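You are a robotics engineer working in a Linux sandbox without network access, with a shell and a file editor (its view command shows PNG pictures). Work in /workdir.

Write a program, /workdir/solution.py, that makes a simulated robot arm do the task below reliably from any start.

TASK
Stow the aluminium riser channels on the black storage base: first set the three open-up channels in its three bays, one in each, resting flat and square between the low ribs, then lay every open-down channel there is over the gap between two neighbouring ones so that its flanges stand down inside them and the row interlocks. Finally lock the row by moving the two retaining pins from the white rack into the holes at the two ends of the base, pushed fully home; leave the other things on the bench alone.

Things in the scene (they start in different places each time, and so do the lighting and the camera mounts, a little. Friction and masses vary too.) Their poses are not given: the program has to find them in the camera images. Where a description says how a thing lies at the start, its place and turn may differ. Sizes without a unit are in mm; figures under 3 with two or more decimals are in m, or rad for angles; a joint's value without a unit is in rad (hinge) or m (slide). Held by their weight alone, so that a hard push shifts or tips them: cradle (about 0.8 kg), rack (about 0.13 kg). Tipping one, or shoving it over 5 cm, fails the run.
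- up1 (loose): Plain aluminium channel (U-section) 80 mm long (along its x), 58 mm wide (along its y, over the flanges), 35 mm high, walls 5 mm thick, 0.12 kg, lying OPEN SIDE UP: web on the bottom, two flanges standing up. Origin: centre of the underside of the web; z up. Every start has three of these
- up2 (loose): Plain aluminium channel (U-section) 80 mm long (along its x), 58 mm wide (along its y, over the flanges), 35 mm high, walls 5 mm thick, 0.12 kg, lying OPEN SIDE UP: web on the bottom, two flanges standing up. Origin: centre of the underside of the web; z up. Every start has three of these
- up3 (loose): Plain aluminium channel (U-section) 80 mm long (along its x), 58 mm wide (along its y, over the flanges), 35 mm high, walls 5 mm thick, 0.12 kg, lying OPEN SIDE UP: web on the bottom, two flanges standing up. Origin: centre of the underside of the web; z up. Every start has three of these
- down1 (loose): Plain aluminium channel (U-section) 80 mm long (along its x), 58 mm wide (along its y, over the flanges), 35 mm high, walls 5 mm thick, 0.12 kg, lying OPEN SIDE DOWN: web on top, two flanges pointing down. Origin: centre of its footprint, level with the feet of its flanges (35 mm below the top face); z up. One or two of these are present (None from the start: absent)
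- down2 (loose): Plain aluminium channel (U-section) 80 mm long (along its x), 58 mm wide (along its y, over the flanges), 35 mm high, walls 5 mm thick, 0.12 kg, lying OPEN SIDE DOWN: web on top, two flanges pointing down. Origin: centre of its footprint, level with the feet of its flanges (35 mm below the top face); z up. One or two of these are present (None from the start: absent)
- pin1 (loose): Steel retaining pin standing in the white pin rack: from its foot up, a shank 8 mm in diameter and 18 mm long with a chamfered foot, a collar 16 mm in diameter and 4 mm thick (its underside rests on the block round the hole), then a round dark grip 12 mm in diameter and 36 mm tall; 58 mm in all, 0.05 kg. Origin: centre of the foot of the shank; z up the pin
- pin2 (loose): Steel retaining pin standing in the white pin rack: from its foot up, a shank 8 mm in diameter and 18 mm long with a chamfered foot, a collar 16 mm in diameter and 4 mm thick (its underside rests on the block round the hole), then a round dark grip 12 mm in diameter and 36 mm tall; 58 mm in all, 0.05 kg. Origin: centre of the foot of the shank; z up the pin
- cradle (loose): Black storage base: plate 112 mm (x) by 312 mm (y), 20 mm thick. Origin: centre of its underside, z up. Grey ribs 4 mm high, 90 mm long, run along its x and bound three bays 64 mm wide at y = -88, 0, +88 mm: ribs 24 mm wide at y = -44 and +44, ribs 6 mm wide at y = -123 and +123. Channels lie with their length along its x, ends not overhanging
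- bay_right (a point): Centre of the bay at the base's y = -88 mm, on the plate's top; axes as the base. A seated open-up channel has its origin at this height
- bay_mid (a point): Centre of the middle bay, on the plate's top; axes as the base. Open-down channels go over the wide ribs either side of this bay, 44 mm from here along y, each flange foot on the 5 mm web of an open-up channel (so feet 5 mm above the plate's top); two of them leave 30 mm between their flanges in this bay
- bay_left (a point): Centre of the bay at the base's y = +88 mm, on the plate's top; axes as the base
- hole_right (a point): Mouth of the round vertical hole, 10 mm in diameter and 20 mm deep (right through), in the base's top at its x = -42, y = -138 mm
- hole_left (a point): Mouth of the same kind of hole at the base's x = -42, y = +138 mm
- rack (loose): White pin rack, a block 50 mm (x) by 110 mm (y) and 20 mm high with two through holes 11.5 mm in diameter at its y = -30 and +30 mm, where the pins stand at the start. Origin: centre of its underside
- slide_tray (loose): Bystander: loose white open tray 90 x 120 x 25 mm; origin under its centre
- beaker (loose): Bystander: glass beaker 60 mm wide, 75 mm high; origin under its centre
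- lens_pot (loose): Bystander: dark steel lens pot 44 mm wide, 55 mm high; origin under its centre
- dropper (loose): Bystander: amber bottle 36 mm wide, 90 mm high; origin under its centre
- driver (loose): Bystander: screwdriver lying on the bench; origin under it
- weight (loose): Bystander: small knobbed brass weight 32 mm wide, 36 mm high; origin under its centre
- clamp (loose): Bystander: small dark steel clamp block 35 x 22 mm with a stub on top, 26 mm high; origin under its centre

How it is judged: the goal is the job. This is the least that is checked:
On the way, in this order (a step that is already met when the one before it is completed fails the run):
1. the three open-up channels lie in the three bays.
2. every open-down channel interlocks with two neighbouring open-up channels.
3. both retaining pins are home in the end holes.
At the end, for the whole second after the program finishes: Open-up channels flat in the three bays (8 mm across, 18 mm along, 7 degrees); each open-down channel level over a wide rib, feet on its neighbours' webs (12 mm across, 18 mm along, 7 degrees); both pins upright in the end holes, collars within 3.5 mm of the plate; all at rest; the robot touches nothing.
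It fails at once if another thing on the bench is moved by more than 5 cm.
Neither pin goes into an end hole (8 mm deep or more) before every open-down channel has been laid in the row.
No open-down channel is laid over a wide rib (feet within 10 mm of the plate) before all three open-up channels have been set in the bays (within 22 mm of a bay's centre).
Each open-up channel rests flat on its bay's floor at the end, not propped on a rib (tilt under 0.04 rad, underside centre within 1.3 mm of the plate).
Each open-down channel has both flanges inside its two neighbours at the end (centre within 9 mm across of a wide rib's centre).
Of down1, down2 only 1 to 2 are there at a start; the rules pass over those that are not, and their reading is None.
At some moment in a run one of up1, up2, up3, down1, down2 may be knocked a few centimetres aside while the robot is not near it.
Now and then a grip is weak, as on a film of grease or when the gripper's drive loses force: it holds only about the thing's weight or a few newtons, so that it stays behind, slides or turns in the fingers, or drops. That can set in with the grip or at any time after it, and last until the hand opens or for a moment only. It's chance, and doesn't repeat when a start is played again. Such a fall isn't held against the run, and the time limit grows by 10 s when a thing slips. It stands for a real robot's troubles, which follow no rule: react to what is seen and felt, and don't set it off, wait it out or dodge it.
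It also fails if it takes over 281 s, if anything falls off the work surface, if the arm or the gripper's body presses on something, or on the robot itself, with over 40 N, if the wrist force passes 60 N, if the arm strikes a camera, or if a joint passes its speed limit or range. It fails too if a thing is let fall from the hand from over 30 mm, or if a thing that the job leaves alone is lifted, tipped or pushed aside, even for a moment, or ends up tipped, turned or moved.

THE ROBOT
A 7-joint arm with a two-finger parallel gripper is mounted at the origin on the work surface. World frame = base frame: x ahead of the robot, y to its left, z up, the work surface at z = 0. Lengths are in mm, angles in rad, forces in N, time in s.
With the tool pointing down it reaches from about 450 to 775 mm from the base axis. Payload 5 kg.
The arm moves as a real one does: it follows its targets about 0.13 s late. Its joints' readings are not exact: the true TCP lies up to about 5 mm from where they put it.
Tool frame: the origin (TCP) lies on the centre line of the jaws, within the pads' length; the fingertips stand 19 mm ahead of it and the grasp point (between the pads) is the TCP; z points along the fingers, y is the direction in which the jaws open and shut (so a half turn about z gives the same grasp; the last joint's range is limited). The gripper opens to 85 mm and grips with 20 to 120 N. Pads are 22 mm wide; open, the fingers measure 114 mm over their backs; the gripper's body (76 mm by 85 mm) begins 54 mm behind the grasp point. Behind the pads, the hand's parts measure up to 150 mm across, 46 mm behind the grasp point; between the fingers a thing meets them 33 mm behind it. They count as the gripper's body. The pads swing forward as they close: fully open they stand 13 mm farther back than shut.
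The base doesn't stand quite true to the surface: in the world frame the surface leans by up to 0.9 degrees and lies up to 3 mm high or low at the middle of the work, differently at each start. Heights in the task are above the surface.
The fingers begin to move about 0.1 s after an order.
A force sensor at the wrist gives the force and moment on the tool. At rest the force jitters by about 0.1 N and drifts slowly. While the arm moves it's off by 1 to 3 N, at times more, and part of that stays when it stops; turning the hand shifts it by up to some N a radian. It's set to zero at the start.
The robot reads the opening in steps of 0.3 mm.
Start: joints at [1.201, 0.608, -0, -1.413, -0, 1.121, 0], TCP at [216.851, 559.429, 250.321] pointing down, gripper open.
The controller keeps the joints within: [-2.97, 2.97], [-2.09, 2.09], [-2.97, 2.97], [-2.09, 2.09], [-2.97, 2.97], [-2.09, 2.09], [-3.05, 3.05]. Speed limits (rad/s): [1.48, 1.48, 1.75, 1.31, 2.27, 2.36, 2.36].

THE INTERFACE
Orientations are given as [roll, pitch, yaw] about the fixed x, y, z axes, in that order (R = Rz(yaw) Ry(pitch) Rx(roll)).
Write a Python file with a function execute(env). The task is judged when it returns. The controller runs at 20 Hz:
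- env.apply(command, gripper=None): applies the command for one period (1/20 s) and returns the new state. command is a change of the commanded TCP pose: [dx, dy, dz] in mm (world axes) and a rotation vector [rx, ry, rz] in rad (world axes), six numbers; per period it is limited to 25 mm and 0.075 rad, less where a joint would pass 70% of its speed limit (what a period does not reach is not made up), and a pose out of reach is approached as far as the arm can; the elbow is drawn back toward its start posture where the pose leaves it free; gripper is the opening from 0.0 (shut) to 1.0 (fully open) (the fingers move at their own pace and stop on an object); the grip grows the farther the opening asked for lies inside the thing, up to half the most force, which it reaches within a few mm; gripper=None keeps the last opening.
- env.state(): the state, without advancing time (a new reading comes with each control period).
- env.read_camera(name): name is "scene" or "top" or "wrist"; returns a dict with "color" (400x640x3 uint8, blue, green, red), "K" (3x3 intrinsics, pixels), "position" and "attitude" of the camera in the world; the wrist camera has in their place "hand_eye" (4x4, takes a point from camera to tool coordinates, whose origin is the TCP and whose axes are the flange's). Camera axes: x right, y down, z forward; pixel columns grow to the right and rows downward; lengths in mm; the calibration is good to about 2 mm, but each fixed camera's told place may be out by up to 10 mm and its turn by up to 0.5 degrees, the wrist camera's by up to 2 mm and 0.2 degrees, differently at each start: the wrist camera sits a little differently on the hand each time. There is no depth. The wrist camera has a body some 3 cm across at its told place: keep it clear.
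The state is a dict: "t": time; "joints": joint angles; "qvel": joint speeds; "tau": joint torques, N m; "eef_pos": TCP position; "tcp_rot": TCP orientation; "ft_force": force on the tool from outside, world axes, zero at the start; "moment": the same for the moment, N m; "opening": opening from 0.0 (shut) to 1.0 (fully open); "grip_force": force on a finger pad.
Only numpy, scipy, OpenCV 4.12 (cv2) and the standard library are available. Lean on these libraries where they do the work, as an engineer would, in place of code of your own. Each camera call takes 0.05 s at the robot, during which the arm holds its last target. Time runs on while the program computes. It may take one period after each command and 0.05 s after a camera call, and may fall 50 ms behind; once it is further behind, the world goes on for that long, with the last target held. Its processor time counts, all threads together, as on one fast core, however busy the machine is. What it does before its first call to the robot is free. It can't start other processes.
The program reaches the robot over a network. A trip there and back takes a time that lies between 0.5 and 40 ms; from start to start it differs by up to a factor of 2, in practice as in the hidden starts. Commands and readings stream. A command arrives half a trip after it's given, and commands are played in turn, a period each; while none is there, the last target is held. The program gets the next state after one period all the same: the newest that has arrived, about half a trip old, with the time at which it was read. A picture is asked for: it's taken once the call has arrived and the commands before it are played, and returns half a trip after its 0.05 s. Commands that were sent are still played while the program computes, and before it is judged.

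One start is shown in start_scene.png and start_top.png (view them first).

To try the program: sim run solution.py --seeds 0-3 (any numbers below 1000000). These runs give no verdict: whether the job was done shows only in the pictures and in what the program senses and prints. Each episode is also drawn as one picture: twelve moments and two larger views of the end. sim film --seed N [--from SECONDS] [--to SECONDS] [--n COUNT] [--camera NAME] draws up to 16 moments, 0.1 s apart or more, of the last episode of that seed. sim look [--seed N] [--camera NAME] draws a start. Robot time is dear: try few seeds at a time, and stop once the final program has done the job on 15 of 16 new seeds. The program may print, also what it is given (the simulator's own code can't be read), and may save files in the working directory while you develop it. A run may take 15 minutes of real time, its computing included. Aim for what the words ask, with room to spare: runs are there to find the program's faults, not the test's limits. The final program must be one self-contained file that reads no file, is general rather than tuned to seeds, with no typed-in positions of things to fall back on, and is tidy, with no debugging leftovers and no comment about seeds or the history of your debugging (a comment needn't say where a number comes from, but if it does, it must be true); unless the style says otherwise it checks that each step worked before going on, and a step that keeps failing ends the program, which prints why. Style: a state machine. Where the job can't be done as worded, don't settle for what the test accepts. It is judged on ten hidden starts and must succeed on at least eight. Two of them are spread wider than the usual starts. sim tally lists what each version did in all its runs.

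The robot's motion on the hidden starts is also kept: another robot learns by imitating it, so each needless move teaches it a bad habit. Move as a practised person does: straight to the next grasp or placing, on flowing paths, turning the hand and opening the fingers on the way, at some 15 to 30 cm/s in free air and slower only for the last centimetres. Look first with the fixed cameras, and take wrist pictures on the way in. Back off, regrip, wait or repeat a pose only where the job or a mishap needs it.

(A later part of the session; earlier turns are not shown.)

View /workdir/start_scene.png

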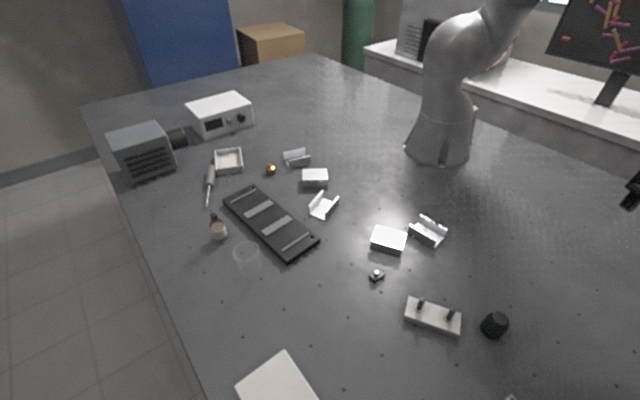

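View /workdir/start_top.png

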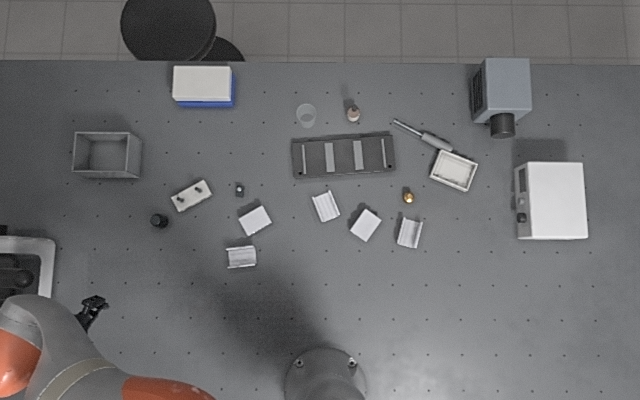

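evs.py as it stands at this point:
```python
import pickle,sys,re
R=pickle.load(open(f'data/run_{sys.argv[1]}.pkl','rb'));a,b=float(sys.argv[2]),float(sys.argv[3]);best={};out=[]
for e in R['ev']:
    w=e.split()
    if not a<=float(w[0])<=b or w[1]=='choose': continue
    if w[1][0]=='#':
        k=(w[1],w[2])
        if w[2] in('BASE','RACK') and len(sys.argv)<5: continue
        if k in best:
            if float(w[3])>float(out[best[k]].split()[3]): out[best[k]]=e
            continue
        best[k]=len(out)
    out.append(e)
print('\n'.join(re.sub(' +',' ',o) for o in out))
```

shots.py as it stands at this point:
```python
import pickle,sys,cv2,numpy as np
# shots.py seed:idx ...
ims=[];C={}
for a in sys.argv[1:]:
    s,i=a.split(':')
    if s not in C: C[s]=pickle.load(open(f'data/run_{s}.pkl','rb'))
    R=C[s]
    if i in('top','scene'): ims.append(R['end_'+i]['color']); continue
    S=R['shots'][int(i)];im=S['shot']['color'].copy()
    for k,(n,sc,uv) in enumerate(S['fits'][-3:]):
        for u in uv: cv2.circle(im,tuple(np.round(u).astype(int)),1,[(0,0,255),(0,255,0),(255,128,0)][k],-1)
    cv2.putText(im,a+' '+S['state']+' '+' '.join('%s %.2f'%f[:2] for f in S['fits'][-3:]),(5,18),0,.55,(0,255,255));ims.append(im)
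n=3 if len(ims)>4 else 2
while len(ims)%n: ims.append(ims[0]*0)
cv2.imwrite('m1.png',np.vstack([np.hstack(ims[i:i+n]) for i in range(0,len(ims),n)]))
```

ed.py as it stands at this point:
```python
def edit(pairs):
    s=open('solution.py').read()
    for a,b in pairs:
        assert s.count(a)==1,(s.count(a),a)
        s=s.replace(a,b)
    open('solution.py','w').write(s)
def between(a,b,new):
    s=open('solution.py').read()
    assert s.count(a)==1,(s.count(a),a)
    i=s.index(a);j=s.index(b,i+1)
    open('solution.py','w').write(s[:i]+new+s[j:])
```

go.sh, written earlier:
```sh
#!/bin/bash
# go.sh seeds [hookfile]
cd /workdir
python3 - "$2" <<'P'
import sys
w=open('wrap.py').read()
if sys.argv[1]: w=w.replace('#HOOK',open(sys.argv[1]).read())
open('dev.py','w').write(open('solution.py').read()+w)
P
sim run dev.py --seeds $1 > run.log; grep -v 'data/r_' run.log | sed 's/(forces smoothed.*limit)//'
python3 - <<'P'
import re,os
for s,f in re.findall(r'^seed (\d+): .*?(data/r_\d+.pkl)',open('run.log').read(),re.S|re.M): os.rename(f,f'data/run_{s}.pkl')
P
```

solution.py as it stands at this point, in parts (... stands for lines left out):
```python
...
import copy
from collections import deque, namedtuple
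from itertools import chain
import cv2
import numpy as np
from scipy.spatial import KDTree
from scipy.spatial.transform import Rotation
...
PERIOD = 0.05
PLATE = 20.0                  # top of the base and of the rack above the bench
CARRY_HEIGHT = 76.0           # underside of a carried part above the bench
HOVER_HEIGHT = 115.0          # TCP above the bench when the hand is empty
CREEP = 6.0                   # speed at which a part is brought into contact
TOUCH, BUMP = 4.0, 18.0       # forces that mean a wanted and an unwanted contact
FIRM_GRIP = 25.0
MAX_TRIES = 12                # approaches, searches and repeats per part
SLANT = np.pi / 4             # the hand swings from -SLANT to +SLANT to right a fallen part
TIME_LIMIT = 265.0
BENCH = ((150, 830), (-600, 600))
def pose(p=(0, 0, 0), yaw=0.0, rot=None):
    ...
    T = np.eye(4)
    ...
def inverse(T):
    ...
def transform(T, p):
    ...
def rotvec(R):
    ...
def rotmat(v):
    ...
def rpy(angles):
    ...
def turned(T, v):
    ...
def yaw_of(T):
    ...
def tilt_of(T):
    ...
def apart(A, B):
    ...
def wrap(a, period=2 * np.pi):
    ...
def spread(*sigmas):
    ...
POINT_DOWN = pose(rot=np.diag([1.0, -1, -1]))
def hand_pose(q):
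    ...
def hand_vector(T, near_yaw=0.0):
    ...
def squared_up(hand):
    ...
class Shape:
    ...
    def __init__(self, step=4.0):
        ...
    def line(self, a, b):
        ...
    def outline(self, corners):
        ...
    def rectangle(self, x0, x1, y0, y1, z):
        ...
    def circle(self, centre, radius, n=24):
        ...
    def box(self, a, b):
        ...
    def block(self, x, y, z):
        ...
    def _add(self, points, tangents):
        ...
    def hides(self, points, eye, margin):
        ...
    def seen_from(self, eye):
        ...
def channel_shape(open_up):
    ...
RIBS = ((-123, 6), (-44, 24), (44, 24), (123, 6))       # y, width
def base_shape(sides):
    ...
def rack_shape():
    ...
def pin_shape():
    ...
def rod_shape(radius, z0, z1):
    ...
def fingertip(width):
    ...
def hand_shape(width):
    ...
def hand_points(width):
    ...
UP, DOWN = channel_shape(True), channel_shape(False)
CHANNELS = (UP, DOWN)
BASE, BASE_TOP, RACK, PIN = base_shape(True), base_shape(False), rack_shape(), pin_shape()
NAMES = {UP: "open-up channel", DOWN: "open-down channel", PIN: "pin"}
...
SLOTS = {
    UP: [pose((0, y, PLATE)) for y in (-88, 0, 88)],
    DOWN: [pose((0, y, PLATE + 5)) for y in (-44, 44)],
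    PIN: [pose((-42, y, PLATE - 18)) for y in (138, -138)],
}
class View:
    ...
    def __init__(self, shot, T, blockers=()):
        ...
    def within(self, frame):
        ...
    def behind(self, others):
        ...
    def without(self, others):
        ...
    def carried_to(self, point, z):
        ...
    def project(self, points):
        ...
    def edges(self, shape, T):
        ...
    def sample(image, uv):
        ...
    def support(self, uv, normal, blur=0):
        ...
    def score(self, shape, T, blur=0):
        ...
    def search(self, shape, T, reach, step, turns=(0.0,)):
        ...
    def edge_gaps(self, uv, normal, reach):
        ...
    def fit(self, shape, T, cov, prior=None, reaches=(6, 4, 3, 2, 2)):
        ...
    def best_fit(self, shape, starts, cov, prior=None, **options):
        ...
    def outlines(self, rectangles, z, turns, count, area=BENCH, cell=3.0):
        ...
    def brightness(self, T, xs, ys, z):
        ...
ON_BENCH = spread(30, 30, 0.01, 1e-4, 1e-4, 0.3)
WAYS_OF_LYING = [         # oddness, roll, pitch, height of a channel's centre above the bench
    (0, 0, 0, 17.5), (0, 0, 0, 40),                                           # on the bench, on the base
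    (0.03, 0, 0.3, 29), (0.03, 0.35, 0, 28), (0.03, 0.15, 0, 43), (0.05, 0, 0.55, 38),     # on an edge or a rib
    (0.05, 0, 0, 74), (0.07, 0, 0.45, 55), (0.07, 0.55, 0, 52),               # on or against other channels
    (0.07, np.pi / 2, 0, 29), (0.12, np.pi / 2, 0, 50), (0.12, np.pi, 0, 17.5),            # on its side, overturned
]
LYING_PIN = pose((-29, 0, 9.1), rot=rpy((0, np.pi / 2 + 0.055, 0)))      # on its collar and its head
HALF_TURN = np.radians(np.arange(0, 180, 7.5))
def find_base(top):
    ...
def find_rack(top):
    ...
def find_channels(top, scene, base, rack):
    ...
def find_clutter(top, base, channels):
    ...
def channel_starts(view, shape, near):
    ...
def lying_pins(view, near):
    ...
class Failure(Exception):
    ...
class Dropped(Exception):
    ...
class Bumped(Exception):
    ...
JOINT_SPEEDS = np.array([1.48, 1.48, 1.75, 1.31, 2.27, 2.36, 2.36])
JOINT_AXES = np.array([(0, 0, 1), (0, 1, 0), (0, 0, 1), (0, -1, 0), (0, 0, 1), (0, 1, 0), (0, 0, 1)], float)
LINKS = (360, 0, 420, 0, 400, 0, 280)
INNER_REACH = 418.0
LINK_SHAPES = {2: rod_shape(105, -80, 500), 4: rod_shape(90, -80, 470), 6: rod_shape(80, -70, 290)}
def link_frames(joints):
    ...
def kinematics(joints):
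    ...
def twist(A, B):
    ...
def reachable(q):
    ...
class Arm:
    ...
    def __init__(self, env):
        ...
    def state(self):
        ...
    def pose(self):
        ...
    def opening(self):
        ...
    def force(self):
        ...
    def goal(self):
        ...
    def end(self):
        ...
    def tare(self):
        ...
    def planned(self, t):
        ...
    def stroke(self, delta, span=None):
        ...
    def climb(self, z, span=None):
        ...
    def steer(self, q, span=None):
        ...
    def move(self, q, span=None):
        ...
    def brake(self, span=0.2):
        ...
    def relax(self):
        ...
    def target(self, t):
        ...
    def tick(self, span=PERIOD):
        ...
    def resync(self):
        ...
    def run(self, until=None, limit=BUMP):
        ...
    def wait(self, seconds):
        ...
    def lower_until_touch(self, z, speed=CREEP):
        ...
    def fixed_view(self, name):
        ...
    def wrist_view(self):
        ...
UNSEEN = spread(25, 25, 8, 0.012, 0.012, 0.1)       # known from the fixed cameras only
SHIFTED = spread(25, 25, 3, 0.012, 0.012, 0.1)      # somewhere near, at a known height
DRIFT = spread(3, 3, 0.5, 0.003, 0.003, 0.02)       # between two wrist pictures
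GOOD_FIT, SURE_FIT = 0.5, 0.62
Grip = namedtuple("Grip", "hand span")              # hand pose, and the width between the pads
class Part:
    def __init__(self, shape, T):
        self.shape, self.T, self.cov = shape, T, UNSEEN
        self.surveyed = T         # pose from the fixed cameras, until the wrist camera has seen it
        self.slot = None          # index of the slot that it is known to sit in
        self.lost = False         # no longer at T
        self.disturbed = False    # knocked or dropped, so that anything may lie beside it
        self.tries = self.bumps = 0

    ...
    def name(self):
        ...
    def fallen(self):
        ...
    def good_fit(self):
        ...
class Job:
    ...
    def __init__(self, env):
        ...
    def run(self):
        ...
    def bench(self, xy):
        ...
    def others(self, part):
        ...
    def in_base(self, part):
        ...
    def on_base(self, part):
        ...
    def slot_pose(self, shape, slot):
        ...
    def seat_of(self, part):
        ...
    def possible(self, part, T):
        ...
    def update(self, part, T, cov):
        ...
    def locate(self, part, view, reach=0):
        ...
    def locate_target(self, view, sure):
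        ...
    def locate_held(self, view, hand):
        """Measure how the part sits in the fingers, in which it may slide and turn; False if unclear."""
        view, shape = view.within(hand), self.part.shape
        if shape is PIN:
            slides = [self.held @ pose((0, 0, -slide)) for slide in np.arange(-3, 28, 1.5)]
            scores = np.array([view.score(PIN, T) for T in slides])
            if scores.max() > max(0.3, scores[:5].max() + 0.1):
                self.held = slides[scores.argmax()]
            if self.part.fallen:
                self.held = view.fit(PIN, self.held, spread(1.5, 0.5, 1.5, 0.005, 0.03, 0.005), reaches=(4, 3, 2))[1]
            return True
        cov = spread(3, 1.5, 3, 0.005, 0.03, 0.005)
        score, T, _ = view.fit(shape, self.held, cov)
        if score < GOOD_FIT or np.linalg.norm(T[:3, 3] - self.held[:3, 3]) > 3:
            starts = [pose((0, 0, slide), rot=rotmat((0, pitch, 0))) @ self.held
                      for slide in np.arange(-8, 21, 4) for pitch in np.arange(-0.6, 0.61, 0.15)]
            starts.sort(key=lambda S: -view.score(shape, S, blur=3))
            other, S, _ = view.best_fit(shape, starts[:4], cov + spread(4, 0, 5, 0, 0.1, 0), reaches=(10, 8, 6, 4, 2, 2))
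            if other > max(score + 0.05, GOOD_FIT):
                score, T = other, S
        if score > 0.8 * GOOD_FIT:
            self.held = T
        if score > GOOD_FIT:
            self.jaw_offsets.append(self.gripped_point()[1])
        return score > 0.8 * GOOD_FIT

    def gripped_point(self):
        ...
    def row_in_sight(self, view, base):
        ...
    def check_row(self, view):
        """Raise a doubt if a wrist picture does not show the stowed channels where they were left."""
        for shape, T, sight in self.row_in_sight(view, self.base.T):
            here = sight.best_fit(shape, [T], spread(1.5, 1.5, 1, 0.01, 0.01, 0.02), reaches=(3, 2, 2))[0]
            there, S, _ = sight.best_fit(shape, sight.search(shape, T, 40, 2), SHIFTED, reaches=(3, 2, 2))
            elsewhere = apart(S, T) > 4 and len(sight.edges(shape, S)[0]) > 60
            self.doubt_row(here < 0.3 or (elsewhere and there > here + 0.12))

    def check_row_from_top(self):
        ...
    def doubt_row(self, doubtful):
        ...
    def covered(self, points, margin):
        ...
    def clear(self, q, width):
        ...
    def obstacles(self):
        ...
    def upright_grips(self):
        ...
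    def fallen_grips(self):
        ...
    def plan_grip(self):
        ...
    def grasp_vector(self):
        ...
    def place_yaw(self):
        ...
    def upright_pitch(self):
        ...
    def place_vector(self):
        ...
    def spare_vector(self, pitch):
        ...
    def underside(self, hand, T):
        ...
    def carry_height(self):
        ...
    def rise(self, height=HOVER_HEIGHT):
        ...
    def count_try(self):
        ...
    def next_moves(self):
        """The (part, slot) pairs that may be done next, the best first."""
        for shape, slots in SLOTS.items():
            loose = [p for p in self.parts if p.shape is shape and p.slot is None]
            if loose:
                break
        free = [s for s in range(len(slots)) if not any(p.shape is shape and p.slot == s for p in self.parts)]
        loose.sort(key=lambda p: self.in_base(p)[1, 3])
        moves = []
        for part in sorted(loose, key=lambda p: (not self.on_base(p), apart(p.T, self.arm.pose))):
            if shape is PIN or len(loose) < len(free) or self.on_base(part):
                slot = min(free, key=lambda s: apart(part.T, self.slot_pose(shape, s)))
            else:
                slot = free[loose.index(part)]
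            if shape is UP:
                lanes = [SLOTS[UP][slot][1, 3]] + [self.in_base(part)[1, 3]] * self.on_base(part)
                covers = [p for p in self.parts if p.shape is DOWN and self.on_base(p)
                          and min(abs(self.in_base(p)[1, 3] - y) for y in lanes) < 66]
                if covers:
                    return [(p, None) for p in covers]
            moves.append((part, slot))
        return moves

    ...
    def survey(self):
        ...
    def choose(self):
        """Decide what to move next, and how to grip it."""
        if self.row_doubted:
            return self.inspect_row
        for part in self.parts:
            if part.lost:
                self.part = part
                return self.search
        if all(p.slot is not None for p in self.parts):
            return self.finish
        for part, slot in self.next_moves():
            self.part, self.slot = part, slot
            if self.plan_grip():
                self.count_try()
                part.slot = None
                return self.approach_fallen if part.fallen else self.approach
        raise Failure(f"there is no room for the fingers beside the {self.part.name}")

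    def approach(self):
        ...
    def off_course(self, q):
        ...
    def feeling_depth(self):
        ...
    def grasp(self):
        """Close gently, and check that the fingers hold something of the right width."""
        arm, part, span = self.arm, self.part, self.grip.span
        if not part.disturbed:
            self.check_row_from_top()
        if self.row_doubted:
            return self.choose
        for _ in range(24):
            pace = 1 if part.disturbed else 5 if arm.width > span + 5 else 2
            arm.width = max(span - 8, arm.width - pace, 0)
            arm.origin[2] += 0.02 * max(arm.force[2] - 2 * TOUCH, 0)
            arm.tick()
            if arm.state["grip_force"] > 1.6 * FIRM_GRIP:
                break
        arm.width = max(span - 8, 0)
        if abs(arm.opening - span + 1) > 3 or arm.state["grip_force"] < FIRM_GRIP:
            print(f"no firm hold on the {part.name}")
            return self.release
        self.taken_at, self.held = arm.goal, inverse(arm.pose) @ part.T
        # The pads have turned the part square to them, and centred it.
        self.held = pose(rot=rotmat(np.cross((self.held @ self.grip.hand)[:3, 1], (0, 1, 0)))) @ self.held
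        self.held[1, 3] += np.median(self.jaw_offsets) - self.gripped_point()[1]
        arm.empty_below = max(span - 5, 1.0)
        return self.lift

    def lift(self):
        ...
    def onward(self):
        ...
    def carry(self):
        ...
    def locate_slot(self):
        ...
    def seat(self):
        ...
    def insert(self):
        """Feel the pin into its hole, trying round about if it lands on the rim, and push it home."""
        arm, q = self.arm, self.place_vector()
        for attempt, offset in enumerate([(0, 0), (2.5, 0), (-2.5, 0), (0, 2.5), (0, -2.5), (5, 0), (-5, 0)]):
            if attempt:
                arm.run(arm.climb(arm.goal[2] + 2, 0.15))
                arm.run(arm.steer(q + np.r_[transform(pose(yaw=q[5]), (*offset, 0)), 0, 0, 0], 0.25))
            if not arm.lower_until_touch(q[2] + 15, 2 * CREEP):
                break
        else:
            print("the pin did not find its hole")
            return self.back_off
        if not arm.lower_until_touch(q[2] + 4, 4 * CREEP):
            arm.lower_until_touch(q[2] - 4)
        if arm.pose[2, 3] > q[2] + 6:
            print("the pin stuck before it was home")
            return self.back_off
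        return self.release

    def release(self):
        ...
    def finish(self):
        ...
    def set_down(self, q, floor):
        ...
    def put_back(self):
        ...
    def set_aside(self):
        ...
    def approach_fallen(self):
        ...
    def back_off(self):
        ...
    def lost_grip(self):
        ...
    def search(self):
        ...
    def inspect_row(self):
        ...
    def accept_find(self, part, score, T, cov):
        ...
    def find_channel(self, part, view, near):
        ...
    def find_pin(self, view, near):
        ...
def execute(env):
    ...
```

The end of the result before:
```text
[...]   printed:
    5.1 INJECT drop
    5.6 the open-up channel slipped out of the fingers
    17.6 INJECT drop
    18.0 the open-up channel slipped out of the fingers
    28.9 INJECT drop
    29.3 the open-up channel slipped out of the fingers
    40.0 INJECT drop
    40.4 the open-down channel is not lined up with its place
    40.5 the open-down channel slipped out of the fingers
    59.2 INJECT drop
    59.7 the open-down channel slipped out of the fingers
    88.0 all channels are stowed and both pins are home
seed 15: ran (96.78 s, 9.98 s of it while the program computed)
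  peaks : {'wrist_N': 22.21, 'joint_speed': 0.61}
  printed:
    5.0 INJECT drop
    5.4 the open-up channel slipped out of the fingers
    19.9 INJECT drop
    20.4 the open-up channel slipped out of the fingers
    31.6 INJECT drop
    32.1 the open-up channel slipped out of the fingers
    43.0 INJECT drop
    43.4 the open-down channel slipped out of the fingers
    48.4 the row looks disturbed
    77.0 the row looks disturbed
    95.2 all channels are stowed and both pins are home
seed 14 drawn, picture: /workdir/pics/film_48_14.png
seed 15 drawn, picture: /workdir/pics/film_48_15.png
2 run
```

```bash
cd /workdir; python3 evs.py 12 64 99 | grep -v " UP \| DOWN "; echo; python3 evs.py 15 43 80 | grep -v held| head -70
python3 - <<'E'
import pickle
for s in (12,):
    R=pickle.load(open(f'data/run_{s}.pkl','rb'));print(s,[(i,S['state']) for i,S in enumerate(R['shots']) if S['t']>68])
E
```

View /workdir/pics/film_48_15.png

```text
64.14 held 0.14 -0.0 0.4 -46.1 | 0.0 -0.0 103.8 d=[0. 0. 0.]
64.14 !! INJECT drop
64.54 !! the pin slipped out of the fingers
64.54 lost_grip
64.54 search
65.35 #52 PIN 0.37 n=49 596.7 250.5 7.2 | -0.1 -0.3 165.9
65.35 seat None -57.9 170.8 28.5 | -173.9 85.9 141.2
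65.35 approach
66.32 #53 PIN 0.46 n=42 610.0 312.0 7.4 | 0.0 0.0 165.8
66.93 #54 PIN 0.64 n=94 609.7 310.7 7.2 | 0.0 0.0 165.8
67.54 grasp
68.07 lift
68.47 carry
68.92 !! INJECT drop
69.03 held 0.07 -0.0 0.4 -46.1 | 0.0 0.0 80.9 d=[0. 0. 0.]
69.38 !! the pin slipped out of the fingers
69.38 lost_grip
69.38 search
70.14 #57 PIN 0.26 n=90 596.4 250.6 7.0 | -0.1 -0.4 165.9
70.14 seat None 9.2 230.3 7.5 | -168.7 86.5 119.9
70.14 approach_fallen
71.91 #58 PIN 0.59 n=122 712.2 226.4 13.3 | 179.6 86.6 103.1
74.61 lower True dz=0.0 F=[-2.7 -0.5 9.6]
74.76 grasp
75.81 lift
76.26 set_aside
78.42 held 0.64 38.0 0.7 -11.8 | 179.8 86.9 -0.3 d=[-0. -0.2 -0.2]
79.87 lower False dz=-19.9 F=[0.2 0.4 1.9]
79.87 release
80.62 #60 PIN 0.56 n=122 413.1 226.4 13.1 | 179.3 85.9 113.6
80.62 seat None -289.2 201.2 10.6 | -173.4 85.3 126.3
80.62 approach_fallen
82.40 #61 PIN 0.49 n=141 414.6 223.5 11.7 | 179.4 85.9 113.5
85.55 lower True dz=0.0 F=[ 0.8 -1.3 5.5]
85.70 grasp
86.22 lift
86.72 carry
87.83 held 0.58 26.7 0.5 -41.1 | 0.1 49.4 -179.9 d=[-0.1 -0.1 0.3]
88.63 held 0.50 26.5 0.6 -41.5 | 0.1 49.5 -179.9 d=[-0.2 -0. 0.4]
89.53 held 0.52 26.6 0.6 -41.5 | 0.1 49.6 -179.9 d=[ 0.1 -0. -0. ]
90.08 insert
90.78 lower False dz=15.9 F=[ 0.1 -0.5 -0.1]
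91.22 lower False dz=6.7 F=[-0.3 0. -0.2]
91.88 lower True dz=0.7 F=[-1. -0.4 7.3]
91.88 release
92.58 #66 PIN 0.43 n=53 653.2 140.4 5.8 | 0.4 -0.1 -95.4
92.58 seat 0 -41.7 139.5 2.8 | -0.4 0.7 -89.9
92.58 !! stopped: there is no room for the fingers beside the pin

43.03 !! INJECT drop
43.43 !! the open-down channel slipped out of the fingers
43.43 lost_grip
43.43 search
44.39 #34 DOWN 0.79 n=64 645.0 76.6 25.0 | -0.3 -0.5 171.1
44.39 seat 0 -4.5 -39.4 22.4 | 0.6 -0.4 178.7
44.39 #34 UP 0.82 n=87 641.4 29.4 22.1 | -0.8 -0.7 171.8
44.39 approach
45.64 #35 PIN 0.56 n=90 537.3 239.1 8.0 | -0.0 -0.0 155.7
46.37 #36 PIN 0.63 n=96 538.7 238.2 7.4 | 0.0 0.0 155.7
46.98 grasp
46.98 #37 UP 0.49 n=95 663.5 197.7 21.8 | -0.4 1.0 -5.4
46.98 #37 DOWN 0.52 n=84 650.3 67.8 22.4 | 0.6 -0.4 176.8
47.48 lift
47.88 carry
48.39 #38 UP 0.48 n=76 653.7 116.6 24.2 | -0.7 -1.2 172.7
48.39 !! the row looks disturbed
48.39 put_back
50.88 lower False dz=1.9 F=[-0.2 -0.4 1. ]
50.88 release
51.50 #40 PIN 0.62 n=106 537.9 237.6 8.7 | 0.4 -0.4 155.7
51.50 seat None -132.0 106.0 3.9 | 1.2 -0.2 163.0
51.50 inspect_row
52.86 #41 DOWN 0.74 n=84 650.0 69.1 24.0 | 0.8 2.9 -0.9
52.86 seat None 1.8 -46.1 21.6 | -0.2 3.1 6.8
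52.86 #41 UP 0.74 n=71 655.9 112.5 23.1 | -1.0 -0.7 172.3
52.86 seat 1 1.8 -2.4 19.9 | -0.0 -0.8 -180.0
52.86 seat 2 -0.9 87.4 20.3 | -0.7 1.3 1.0
52.86 seat None 21.8 -89.3 20.2 | 0.1 0.2 -178.0
52.86 approach
55.15 #42 DOWN 0.75 n=72 650.2 68.5 23.6 | 0.1 2.9 -0.6
55.76 #43 DOWN 0.68 n=67 649.4 69.3 22.7 | 0.1 2.7 -0.2
56.31 grasp
57.11 lift
57.61 set_aside
59.47 #44 DOWN 0.67 n=46 -8.4 -2.4 20.3 | 180.0 -14.5 0.1
60.87 lower False dz=0.0 F=[0.7 0. 1.3]
60.87 release
61.58 #45 DOWN 0.46 n=57 465.6 -38.9 9.4 | -0.4 12.6 85.2
61.58 search
62.48 #46 DOWN 0.85 n=68 466.6 -32.0 -1.2 | -0.0 -0.2 85.6
62.48 seat None -165.8 -167.6 -1.4 | 0.1 0.7 93.3
62.48 approach
64.30 #47 UP 0.74 n=99 668.7 23.3 21.5 | -0.9 0.2 173.0
64.96 #48 UP 0.76 n=128 664.2 23.8 21.0 | -0.9 0.1 174.6
65.56 grasp
66.36 lift
66.91 carry
67.03 #49 UP 0.60 n=90 655.4 112.9 23.3 | -1.0 -0.7 172.2
68.15 seat
68.65 lower True dz=0.2 F=[-2.4 -0.5 9. ]
68.65 release
69.31 #51 UP 0.64 n=128 641.7 28.2 23.0 | -0.4 -0.8 172.4
69.31 seat 0 -0.4 -87.5 21.5 | 0.4 -0.8 -179.5
69.31 approach
70.72 #52 DOWN 0.64 n=97 469.9 -28.8 -1.9 | -0.0 -0.7 85.2
71.38 #53 DOWN 0.79 n=75 470.7 -29.8 -2.6 | -0.0 -0.9 85.5
71.93 grasp
72.73 lift
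73.13 carry
74.50 #54 UP 0.57 n=104 658.9 119.0 23.2 | -1.1 -0.7 173.9
75.78 seat
76.42 lower True dz=-0.6 F=[-1. -0.4 5. ]
76.42 release
77.04 #56 DOWN 0.58 n=86 647.8 71.4 27.9 | -0.5 0.3 172.5
77.04 #56 UP 0.63 n=75 664.6 204.2 24.7 | 0.8 1.6 -6.4
77.04 !! the row looks disturbed
77.04 seat 0 0.5 -42.0 25.8 | 0.6 0.6 -179.9
77.04 inspect_row
78.08 #57 DOWN 0.66 n=80 648.0 71.1 26.2 | -0.3 0.4 172.4
12 [(56, 'carry'), (57, 'search'), (58, 'approach_fallen'), (59, 'set_aside'), (60, 'release'), (61, 'approach_fallen'), (62, 'grasp'), (63, 'carry'), (64, 'carry'), (65, 'carry'), (66, 'release')]
```

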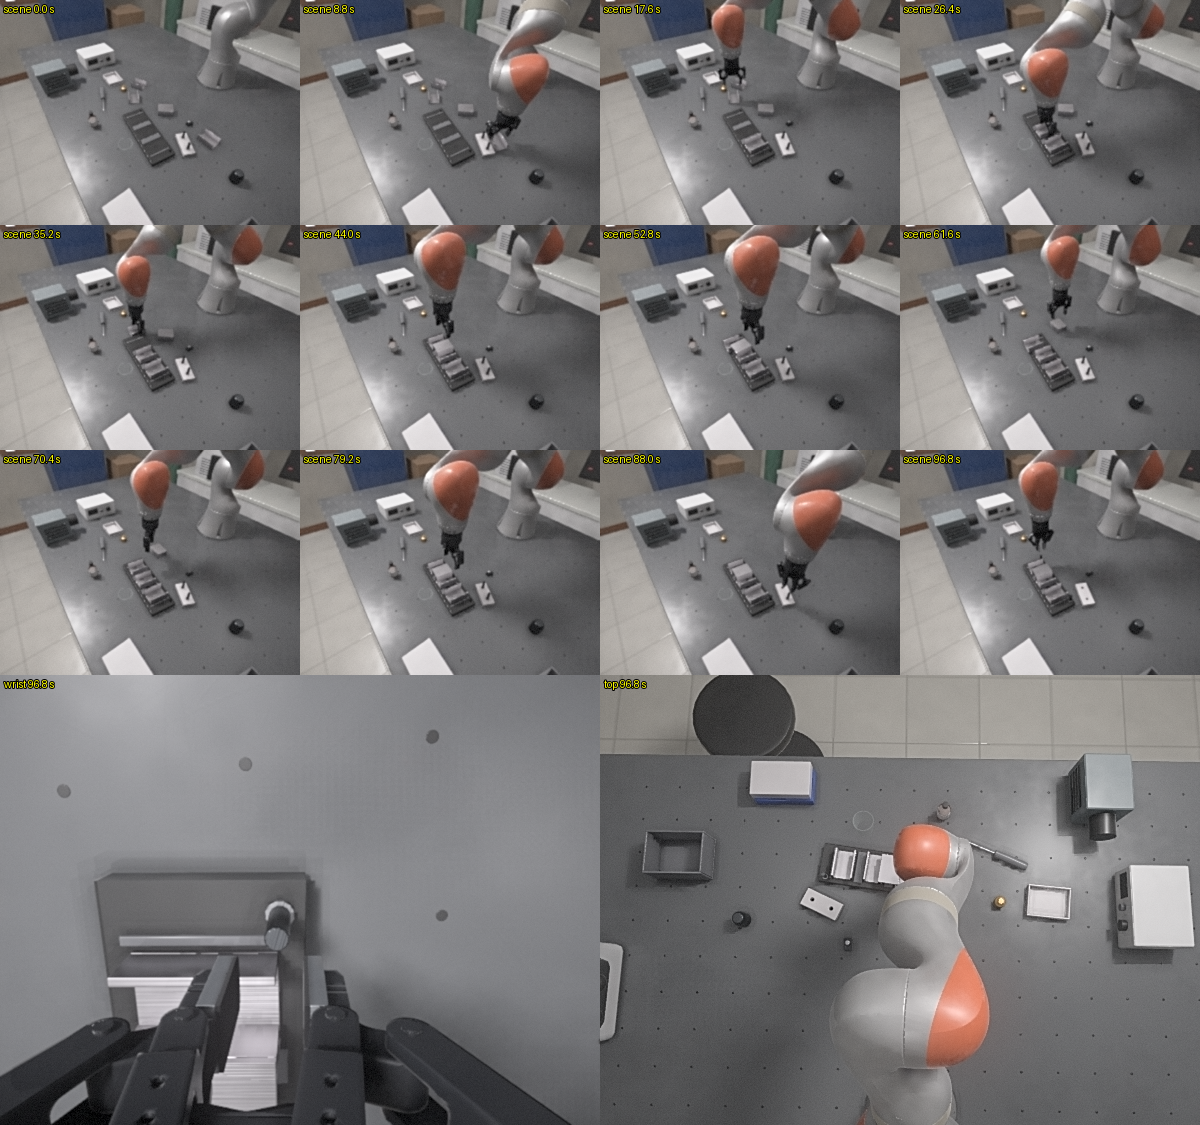

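```bash
cd /workdir; python3 shots.py 12:52 12:57 12:66 15:44 15:5 15:56; python3 evs.py 15 76.9 80 1
```

View /workdir/m1.png

```text
77.04 #56 DOWN 0.58 n=86 647.8 71.4 27.9 | -0.5 0.3 172.5
77.04 #56 BASE 0.68 n=136 652.8 113.7 2.9 | 1.1 0.3 -7.6
77.04 #56 UP 0.63 n=75 664.6 204.2 24.7 | 0.8 1.6 -6.4
77.04 !! the row looks disturbed
77.04 seat 0 0.5 -42.0 25.8 | 0.6 0.6 -179.9
77.04 inspect_row
78.08 #57 BASE 0.83 n=185 654.6 115.3 3.1 | 1.2 0.1 -7.7
78.08 #57 DOWN 0.66 n=80 648.0 71.1 26.2 | -0.3 0.4 172.4
78.08 seat 0 -0.8 -44.2 23.9 | 0.9 0.6 -180.0
78.08 #57 UP 0.73 n=71 655.8 113.0 22.5 | -1.2 -0.5 172.2
78.08 seat 1 1.5 -1.8 19.3 | -0.0 -0.4 179.8
78.08 seat 2 -0.9 88.8 18.9 | -0.2 1.4 1.2
78.08 seat 0 -0.8 -87.1 20.8 | 0.2 -0.4 179.4
78.08 approach
79.68 #58 RACK 0.51 n=75 552.0 264.9 5.8 | -0.7 -0.7 155.6
79.68 #58 PIN 0.52 n=17 537.9 237.1 7.4 | -0.0 -0.0 155.7
```

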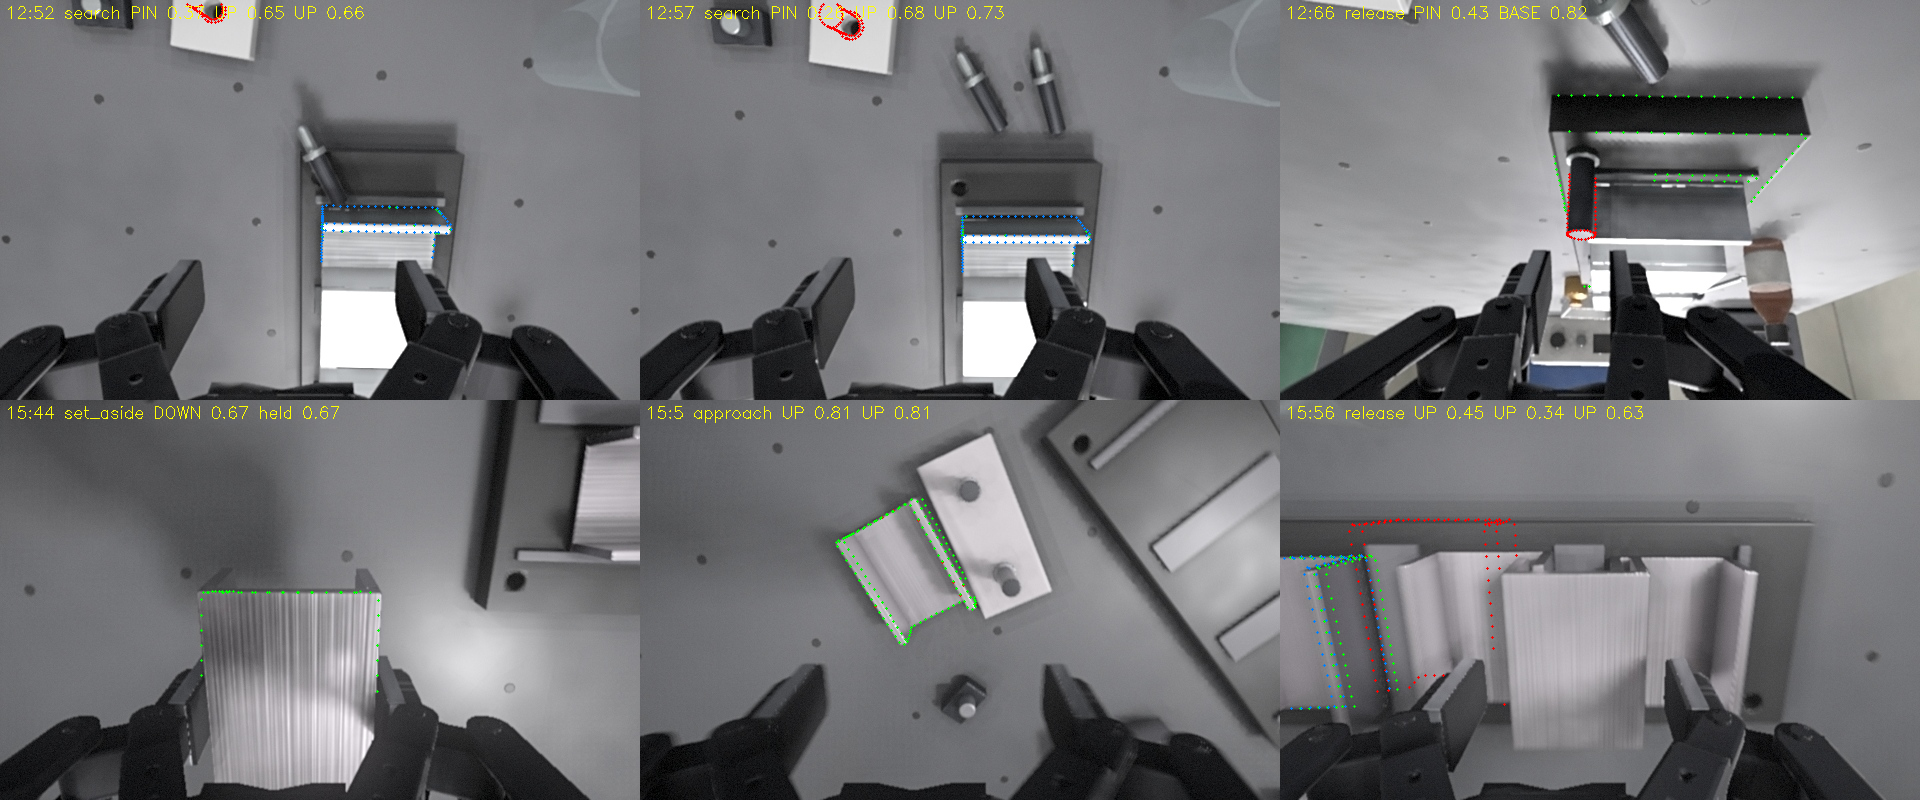

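```bash
cd /workdir; python3 - <<'E'
from ed import *
edit([
("""        if score < GOOD_FIT or np.linalg.norm(T[:3, 3] - self.held[:3, 3]) > 3:
""","""        if np.linalg.norm(T[:3, 3] - self.held[:3, 3]) > 2:
            score, T, _ = view.fit(shape, T, cov)
        if score < GOOD_FIT:
"""),
("max(score + 0.05, GOOD_FIT)","max(score + 0.12, GOOD_FIT)"),
("""            here = sight.best_fit(shape, [T], spread(1.5, 1.5, 1, 0.01, 0.01, 0.02), reaches=(3, 2, 2))[0]
""","""            starts = [T] + sight.search(shape, T, 2, 1)
            here = sight.best_fit(shape, starts, spread(1.5, 1.5, 1, 0.01, 0.01, 0.02), reaches=(3, 2, 2))[0]
"""),
("""        if self.row_doubted:
            return self.put_back
        arm.steer(""","""        if self.row_doubted or (part.shape in CHANNELS and abs(self.upright_pitch()) > 0.45):
            return self.put_back
        arm.steer("""),
("""        if arm.pose[2, 3] > q[2] + 6:
            print("the pin stuck before it was home")
            return self.back_off
        return self.release
""","""        # The pin may have slid in the fingers meanwhile; the picture after the release shows if it is home.
        self.held = inverse(arm.pose) @ self.slot_pose(PIN, self.slot)
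        return self.release
"""),
("""        raise Failure(f"there is no room for the fingers beside the {self.part.name}")
""","""        if self.part.cramped:
            raise Failure(f"there is no room for the fingers beside the {self.part.name}")
        self.part.cramped = self.part.lost = True
        return self.search
"""),
("        self.tries = self.bumps = 0","        self.cramped = False      # has had a second look for want of room to grip it\n        self.tries = self.bumps = 0"),
("""            moves.append((part, slot))
        return moves""","""            moves.append((part, slot))
        return [move for move in moves if move[0].fallen] or moves"""),
])
E
cat > hook3.py <<'E'
_sv=Job.survey
def _survey(s):
    r=_sv(s)
    a=[p for p in s.parts if p.shape is UP][0]; b=[p for p in s.parts if p.shape is DOWN][0]
    for p,sh in((a,DOWN),(b,UP)):
        p.shape=sh; p.T=p.surveyed=p.T@pose((0,0,35))@POINT_DOWN
    return r
Job.survey=_survey
E
./go.sh 16-17 hook3.py; python3 evs.py 16 0 45 | grep -v held | head -70
```

```text
seed 16: ran (97.94 s, 37.33 s of it while the program computed)
  peaks : {'wrist_N': 31.64, 'joint_speed': 0.55}
  printed:
    52.6 no firm hold on the open-up channel
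    61.8 no firm hold on the open-up channel
    69.9 no firm hold on the open-up channel
    79.1 no firm hold on the open-up channel
    93.3 no firm hold on the open-up channel
    94.9 stopped: the open-up channel is still not in its place after 12 tries
seed 17: ran (38.34 s, 7.85 s of it while the program computed)
  peaks : {'wrist_N': 32.7, 'joint_speed': 0.61}
  printed:
    18.7 no firm hold on the open-up channel
    36.6 stopped: the open-up channel is still not in its place after 12 tries
seed 16 drawn, picture: /workdir/pics/film_50_16.png
seed 17 drawn, picture: /workdir/pics/film_50_17.png
2 run
0.00 survey
0.00 approach_fallen
3.89 #2 UP 0.67 n=86 458.1 331.1 38.9 | 180.0 0.0 24.5
7.61 lower False dz=0.0 F=[0.5 0.1 0.6]
7.61 grasp
7.91 lift
8.36 set_aside
11.47 lower False dz=-0.8 F=[-0.2 0.5 0.9]
11.47 release
12.18 #4 UP 0.32 n=86 549.0 82.4 69.5 | 179.3 -0.2 7.9
12.18 search
13.04 #5 UP 0.86 n=72 543.0 75.4 41.5 | 175.9 -0.1 7.9
16.48 #6 UP 0.52 n=104 511.5 3.9 71.0 | 31.4 -5.8 0.8
19.86 #7 UP 0.60 n=127 454.8 214.5 60.6 | 90.8 -5.0 155.9
19.86 seat None -253.7 207.1 39.3 | 90.7 -5.4 158.3
19.86 approach_fallen
22.86 #8 UP 0.28 n=100 456.3 216.1 58.7 | 91.5 -4.8 155.3
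22.86 search
23.82 #9 UP 0.49 n=84 441.2 210.9 74.0 | 91.7 5.0 155.9
26.42 #10 UP 0.31 n=116 439.9 217.4 57.7 | 91.6 -4.7 155.8
30.36 #11 UP 0.50 n=119 475.3 276.5 72.1 | 35.7 -0.5 -23.7
34.23 #12 UP 0.44 n=139 464.0 211.0 55.5 | 91.8 -5.4 154.7
37.76 #13 UP 0.85 n=92 542.4 75.9 42.7 | 176.1 2.1 7.5
37.76 seat None -158.1 62.1 43.5 | 93.7 2.1 -169.7
37.76 approach_fallen
40.61 #14 UP 0.47 n=101 538.4 69.2 63.9 | 93.9 3.2 -171.6
40.61 search
41.57 #15 UP 0.57 n=94 552.0 71.4 59.0 | 93.1 0.4 -172.1
41.57 seat None -161.4 72.5 10.7 | -2.9 1.4 10.2
41.57 approach
```

```bash
cd /workdir; sed -i 's/p.T=p.surveyed=p.T@pose((0,0,35))@POINT_DOWN/p.T=p.T@pose((0,0,35))@POINT_DOWN; p.surveyed=None/' hook3.py; ./go.sh 16-17 hook3.py; python3 evs.py 16 0 45 | head -70
```

```text
seed 16: ran (93.83 s, 4.12 s of it while the program computed)
  peaks : {'wrist_N': 41.51, 'joint_speed': 0.51}
  printed:
    23.0 the grip on the open-up channel is weak
    80.8 the grip on the open-up channel is weak
    81.1 the open-up channel slipped out of the fingers
    92.4 stopped: the open-up channel is still not in its place after 12 tries
seed 17: ran (87.58 s, 1.27 s of it while the program computed)
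  peaks : {'wrist_N': 32.8, 'joint_speed': 0.34}
  printed:
    86.2 stopped: the open-up channel is still not in its place after 12 tries
seed 16 drawn, picture: /workdir/pics/film_52_16.png
seed 17 drawn, picture: /workdir/pics/film_52_17.png
2 run
0.00 survey
0.00 approach_fallen
3.92 #2 UP 0.67 n=86 458.1 331.1 38.9 | 180.0 0.0 24.5
7.64 lower False dz=0.0 F=[0.5 0.6 0.3]
7.64 grasp
7.94 lift
8.34 set_aside
10.00 held 0.76 -0.1 0.9 11.6 | -179.9 -0.0 -90.0 d=[-0.1 -0.9 -0.1]
10.70 lower True dz=-2.8 F=[-6.1 -0.9 26.2]
10.70 release
11.42 #4 UP 0.68 n=86 543.9 76.2 41.1 | 179.9 0.1 8.0
11.42 seat None -161.7 90.5 41.1 | 179.9 0.1 10.6
11.42 approach_fallen
11.97 #5 UP 0.68 n=86 544.0 76.6 40.6 | 179.8 0.0 7.9
15.70 lower False dz=0.0 F=[ 0.2 -0.3 0.3]
15.70 grasp
16.00 lift
16.35 set_aside
16.72 held 0.76 -0.2 0.9 11.1 | 179.9 0.1 -90.0 d=[-0.3 -0.4 0.3]
17.42 lower True dz=-1.8 F=[-7.3 -1.1 39.1]
17.42 release
18.12 #7 UP 0.68 n=86 543.8 76.2 39.9 | 179.9 -0.0 8.0
18.12 seat None -161.8 90.6 39.9 | 179.9 -0.0 10.6
18.12 approach_fallen
18.69 #8 UP 0.70 n=86 543.8 76.2 39.9 | 179.9 -0.1 8.0
22.41 lower False dz=0.0 F=[ 0. -0.2 -0.4]
22.41 grasp
22.71 lift
23.01 !! the grip on the open-up channel is weak
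23.01 put_back
23.12 held 0.59 -0.2 1.1 11.9 | -179.9 -0.0 -90.0 d=[-0.2 -0.2 -0.5]
24.32 lower False dz=-2.2 F=[-0.1 0.2 0.5]
24.32 release
25.03 #10 UP 0.70 n=86 543.9 76.1 41.5 | 180.0 -0.0 8.0
25.03 seat None -161.7 90.4 41.5 | 180.0 -0.0 10.6
25.03 approach_fallen
29.04 #11 UP 0.70 n=86 544.5 80.4 39.8 | -180.0 -0.0 8.0
32.76 lower False dz=0.0 F=[-0.2 0. 0.4]
32.76 grasp
33.06 lift
33.41 set_aside
33.92 held 0.51 -0.3 0.8 10.1 | -179.9 -0.1 90.0 d=[-0.3 0.1 1.3]
34.67 lower True dz=-0.3 F=[-6.9 -0.7 32.6]
34.67 release
35.38 #13 UP 0.70 n=86 545.4 77.0 40.1 | 179.9 -0.0 8.0
35.38 seat None -160.2 91.4 40.1 | 179.9 -0.0 10.6
35.38 approach_fallen
39.40 #14 UP 0.71 n=86 544.9 72.6 40.2 | 179.8 -0.1 8.0
43.12 lower False dz=0.0 F=[ 0.7 -0.6 -0.2]
43.12 grasp
43.42 lift
43.77 set_aside
44.27 held 0.78 0.3 0.9 11.5 | -179.8 -0.0 -90.0 d=[ 0.3 -0. -0. ]
44.98 lower True dz=-2.6 F=[-5.6 -0.4 25. ]
44.98 release
```

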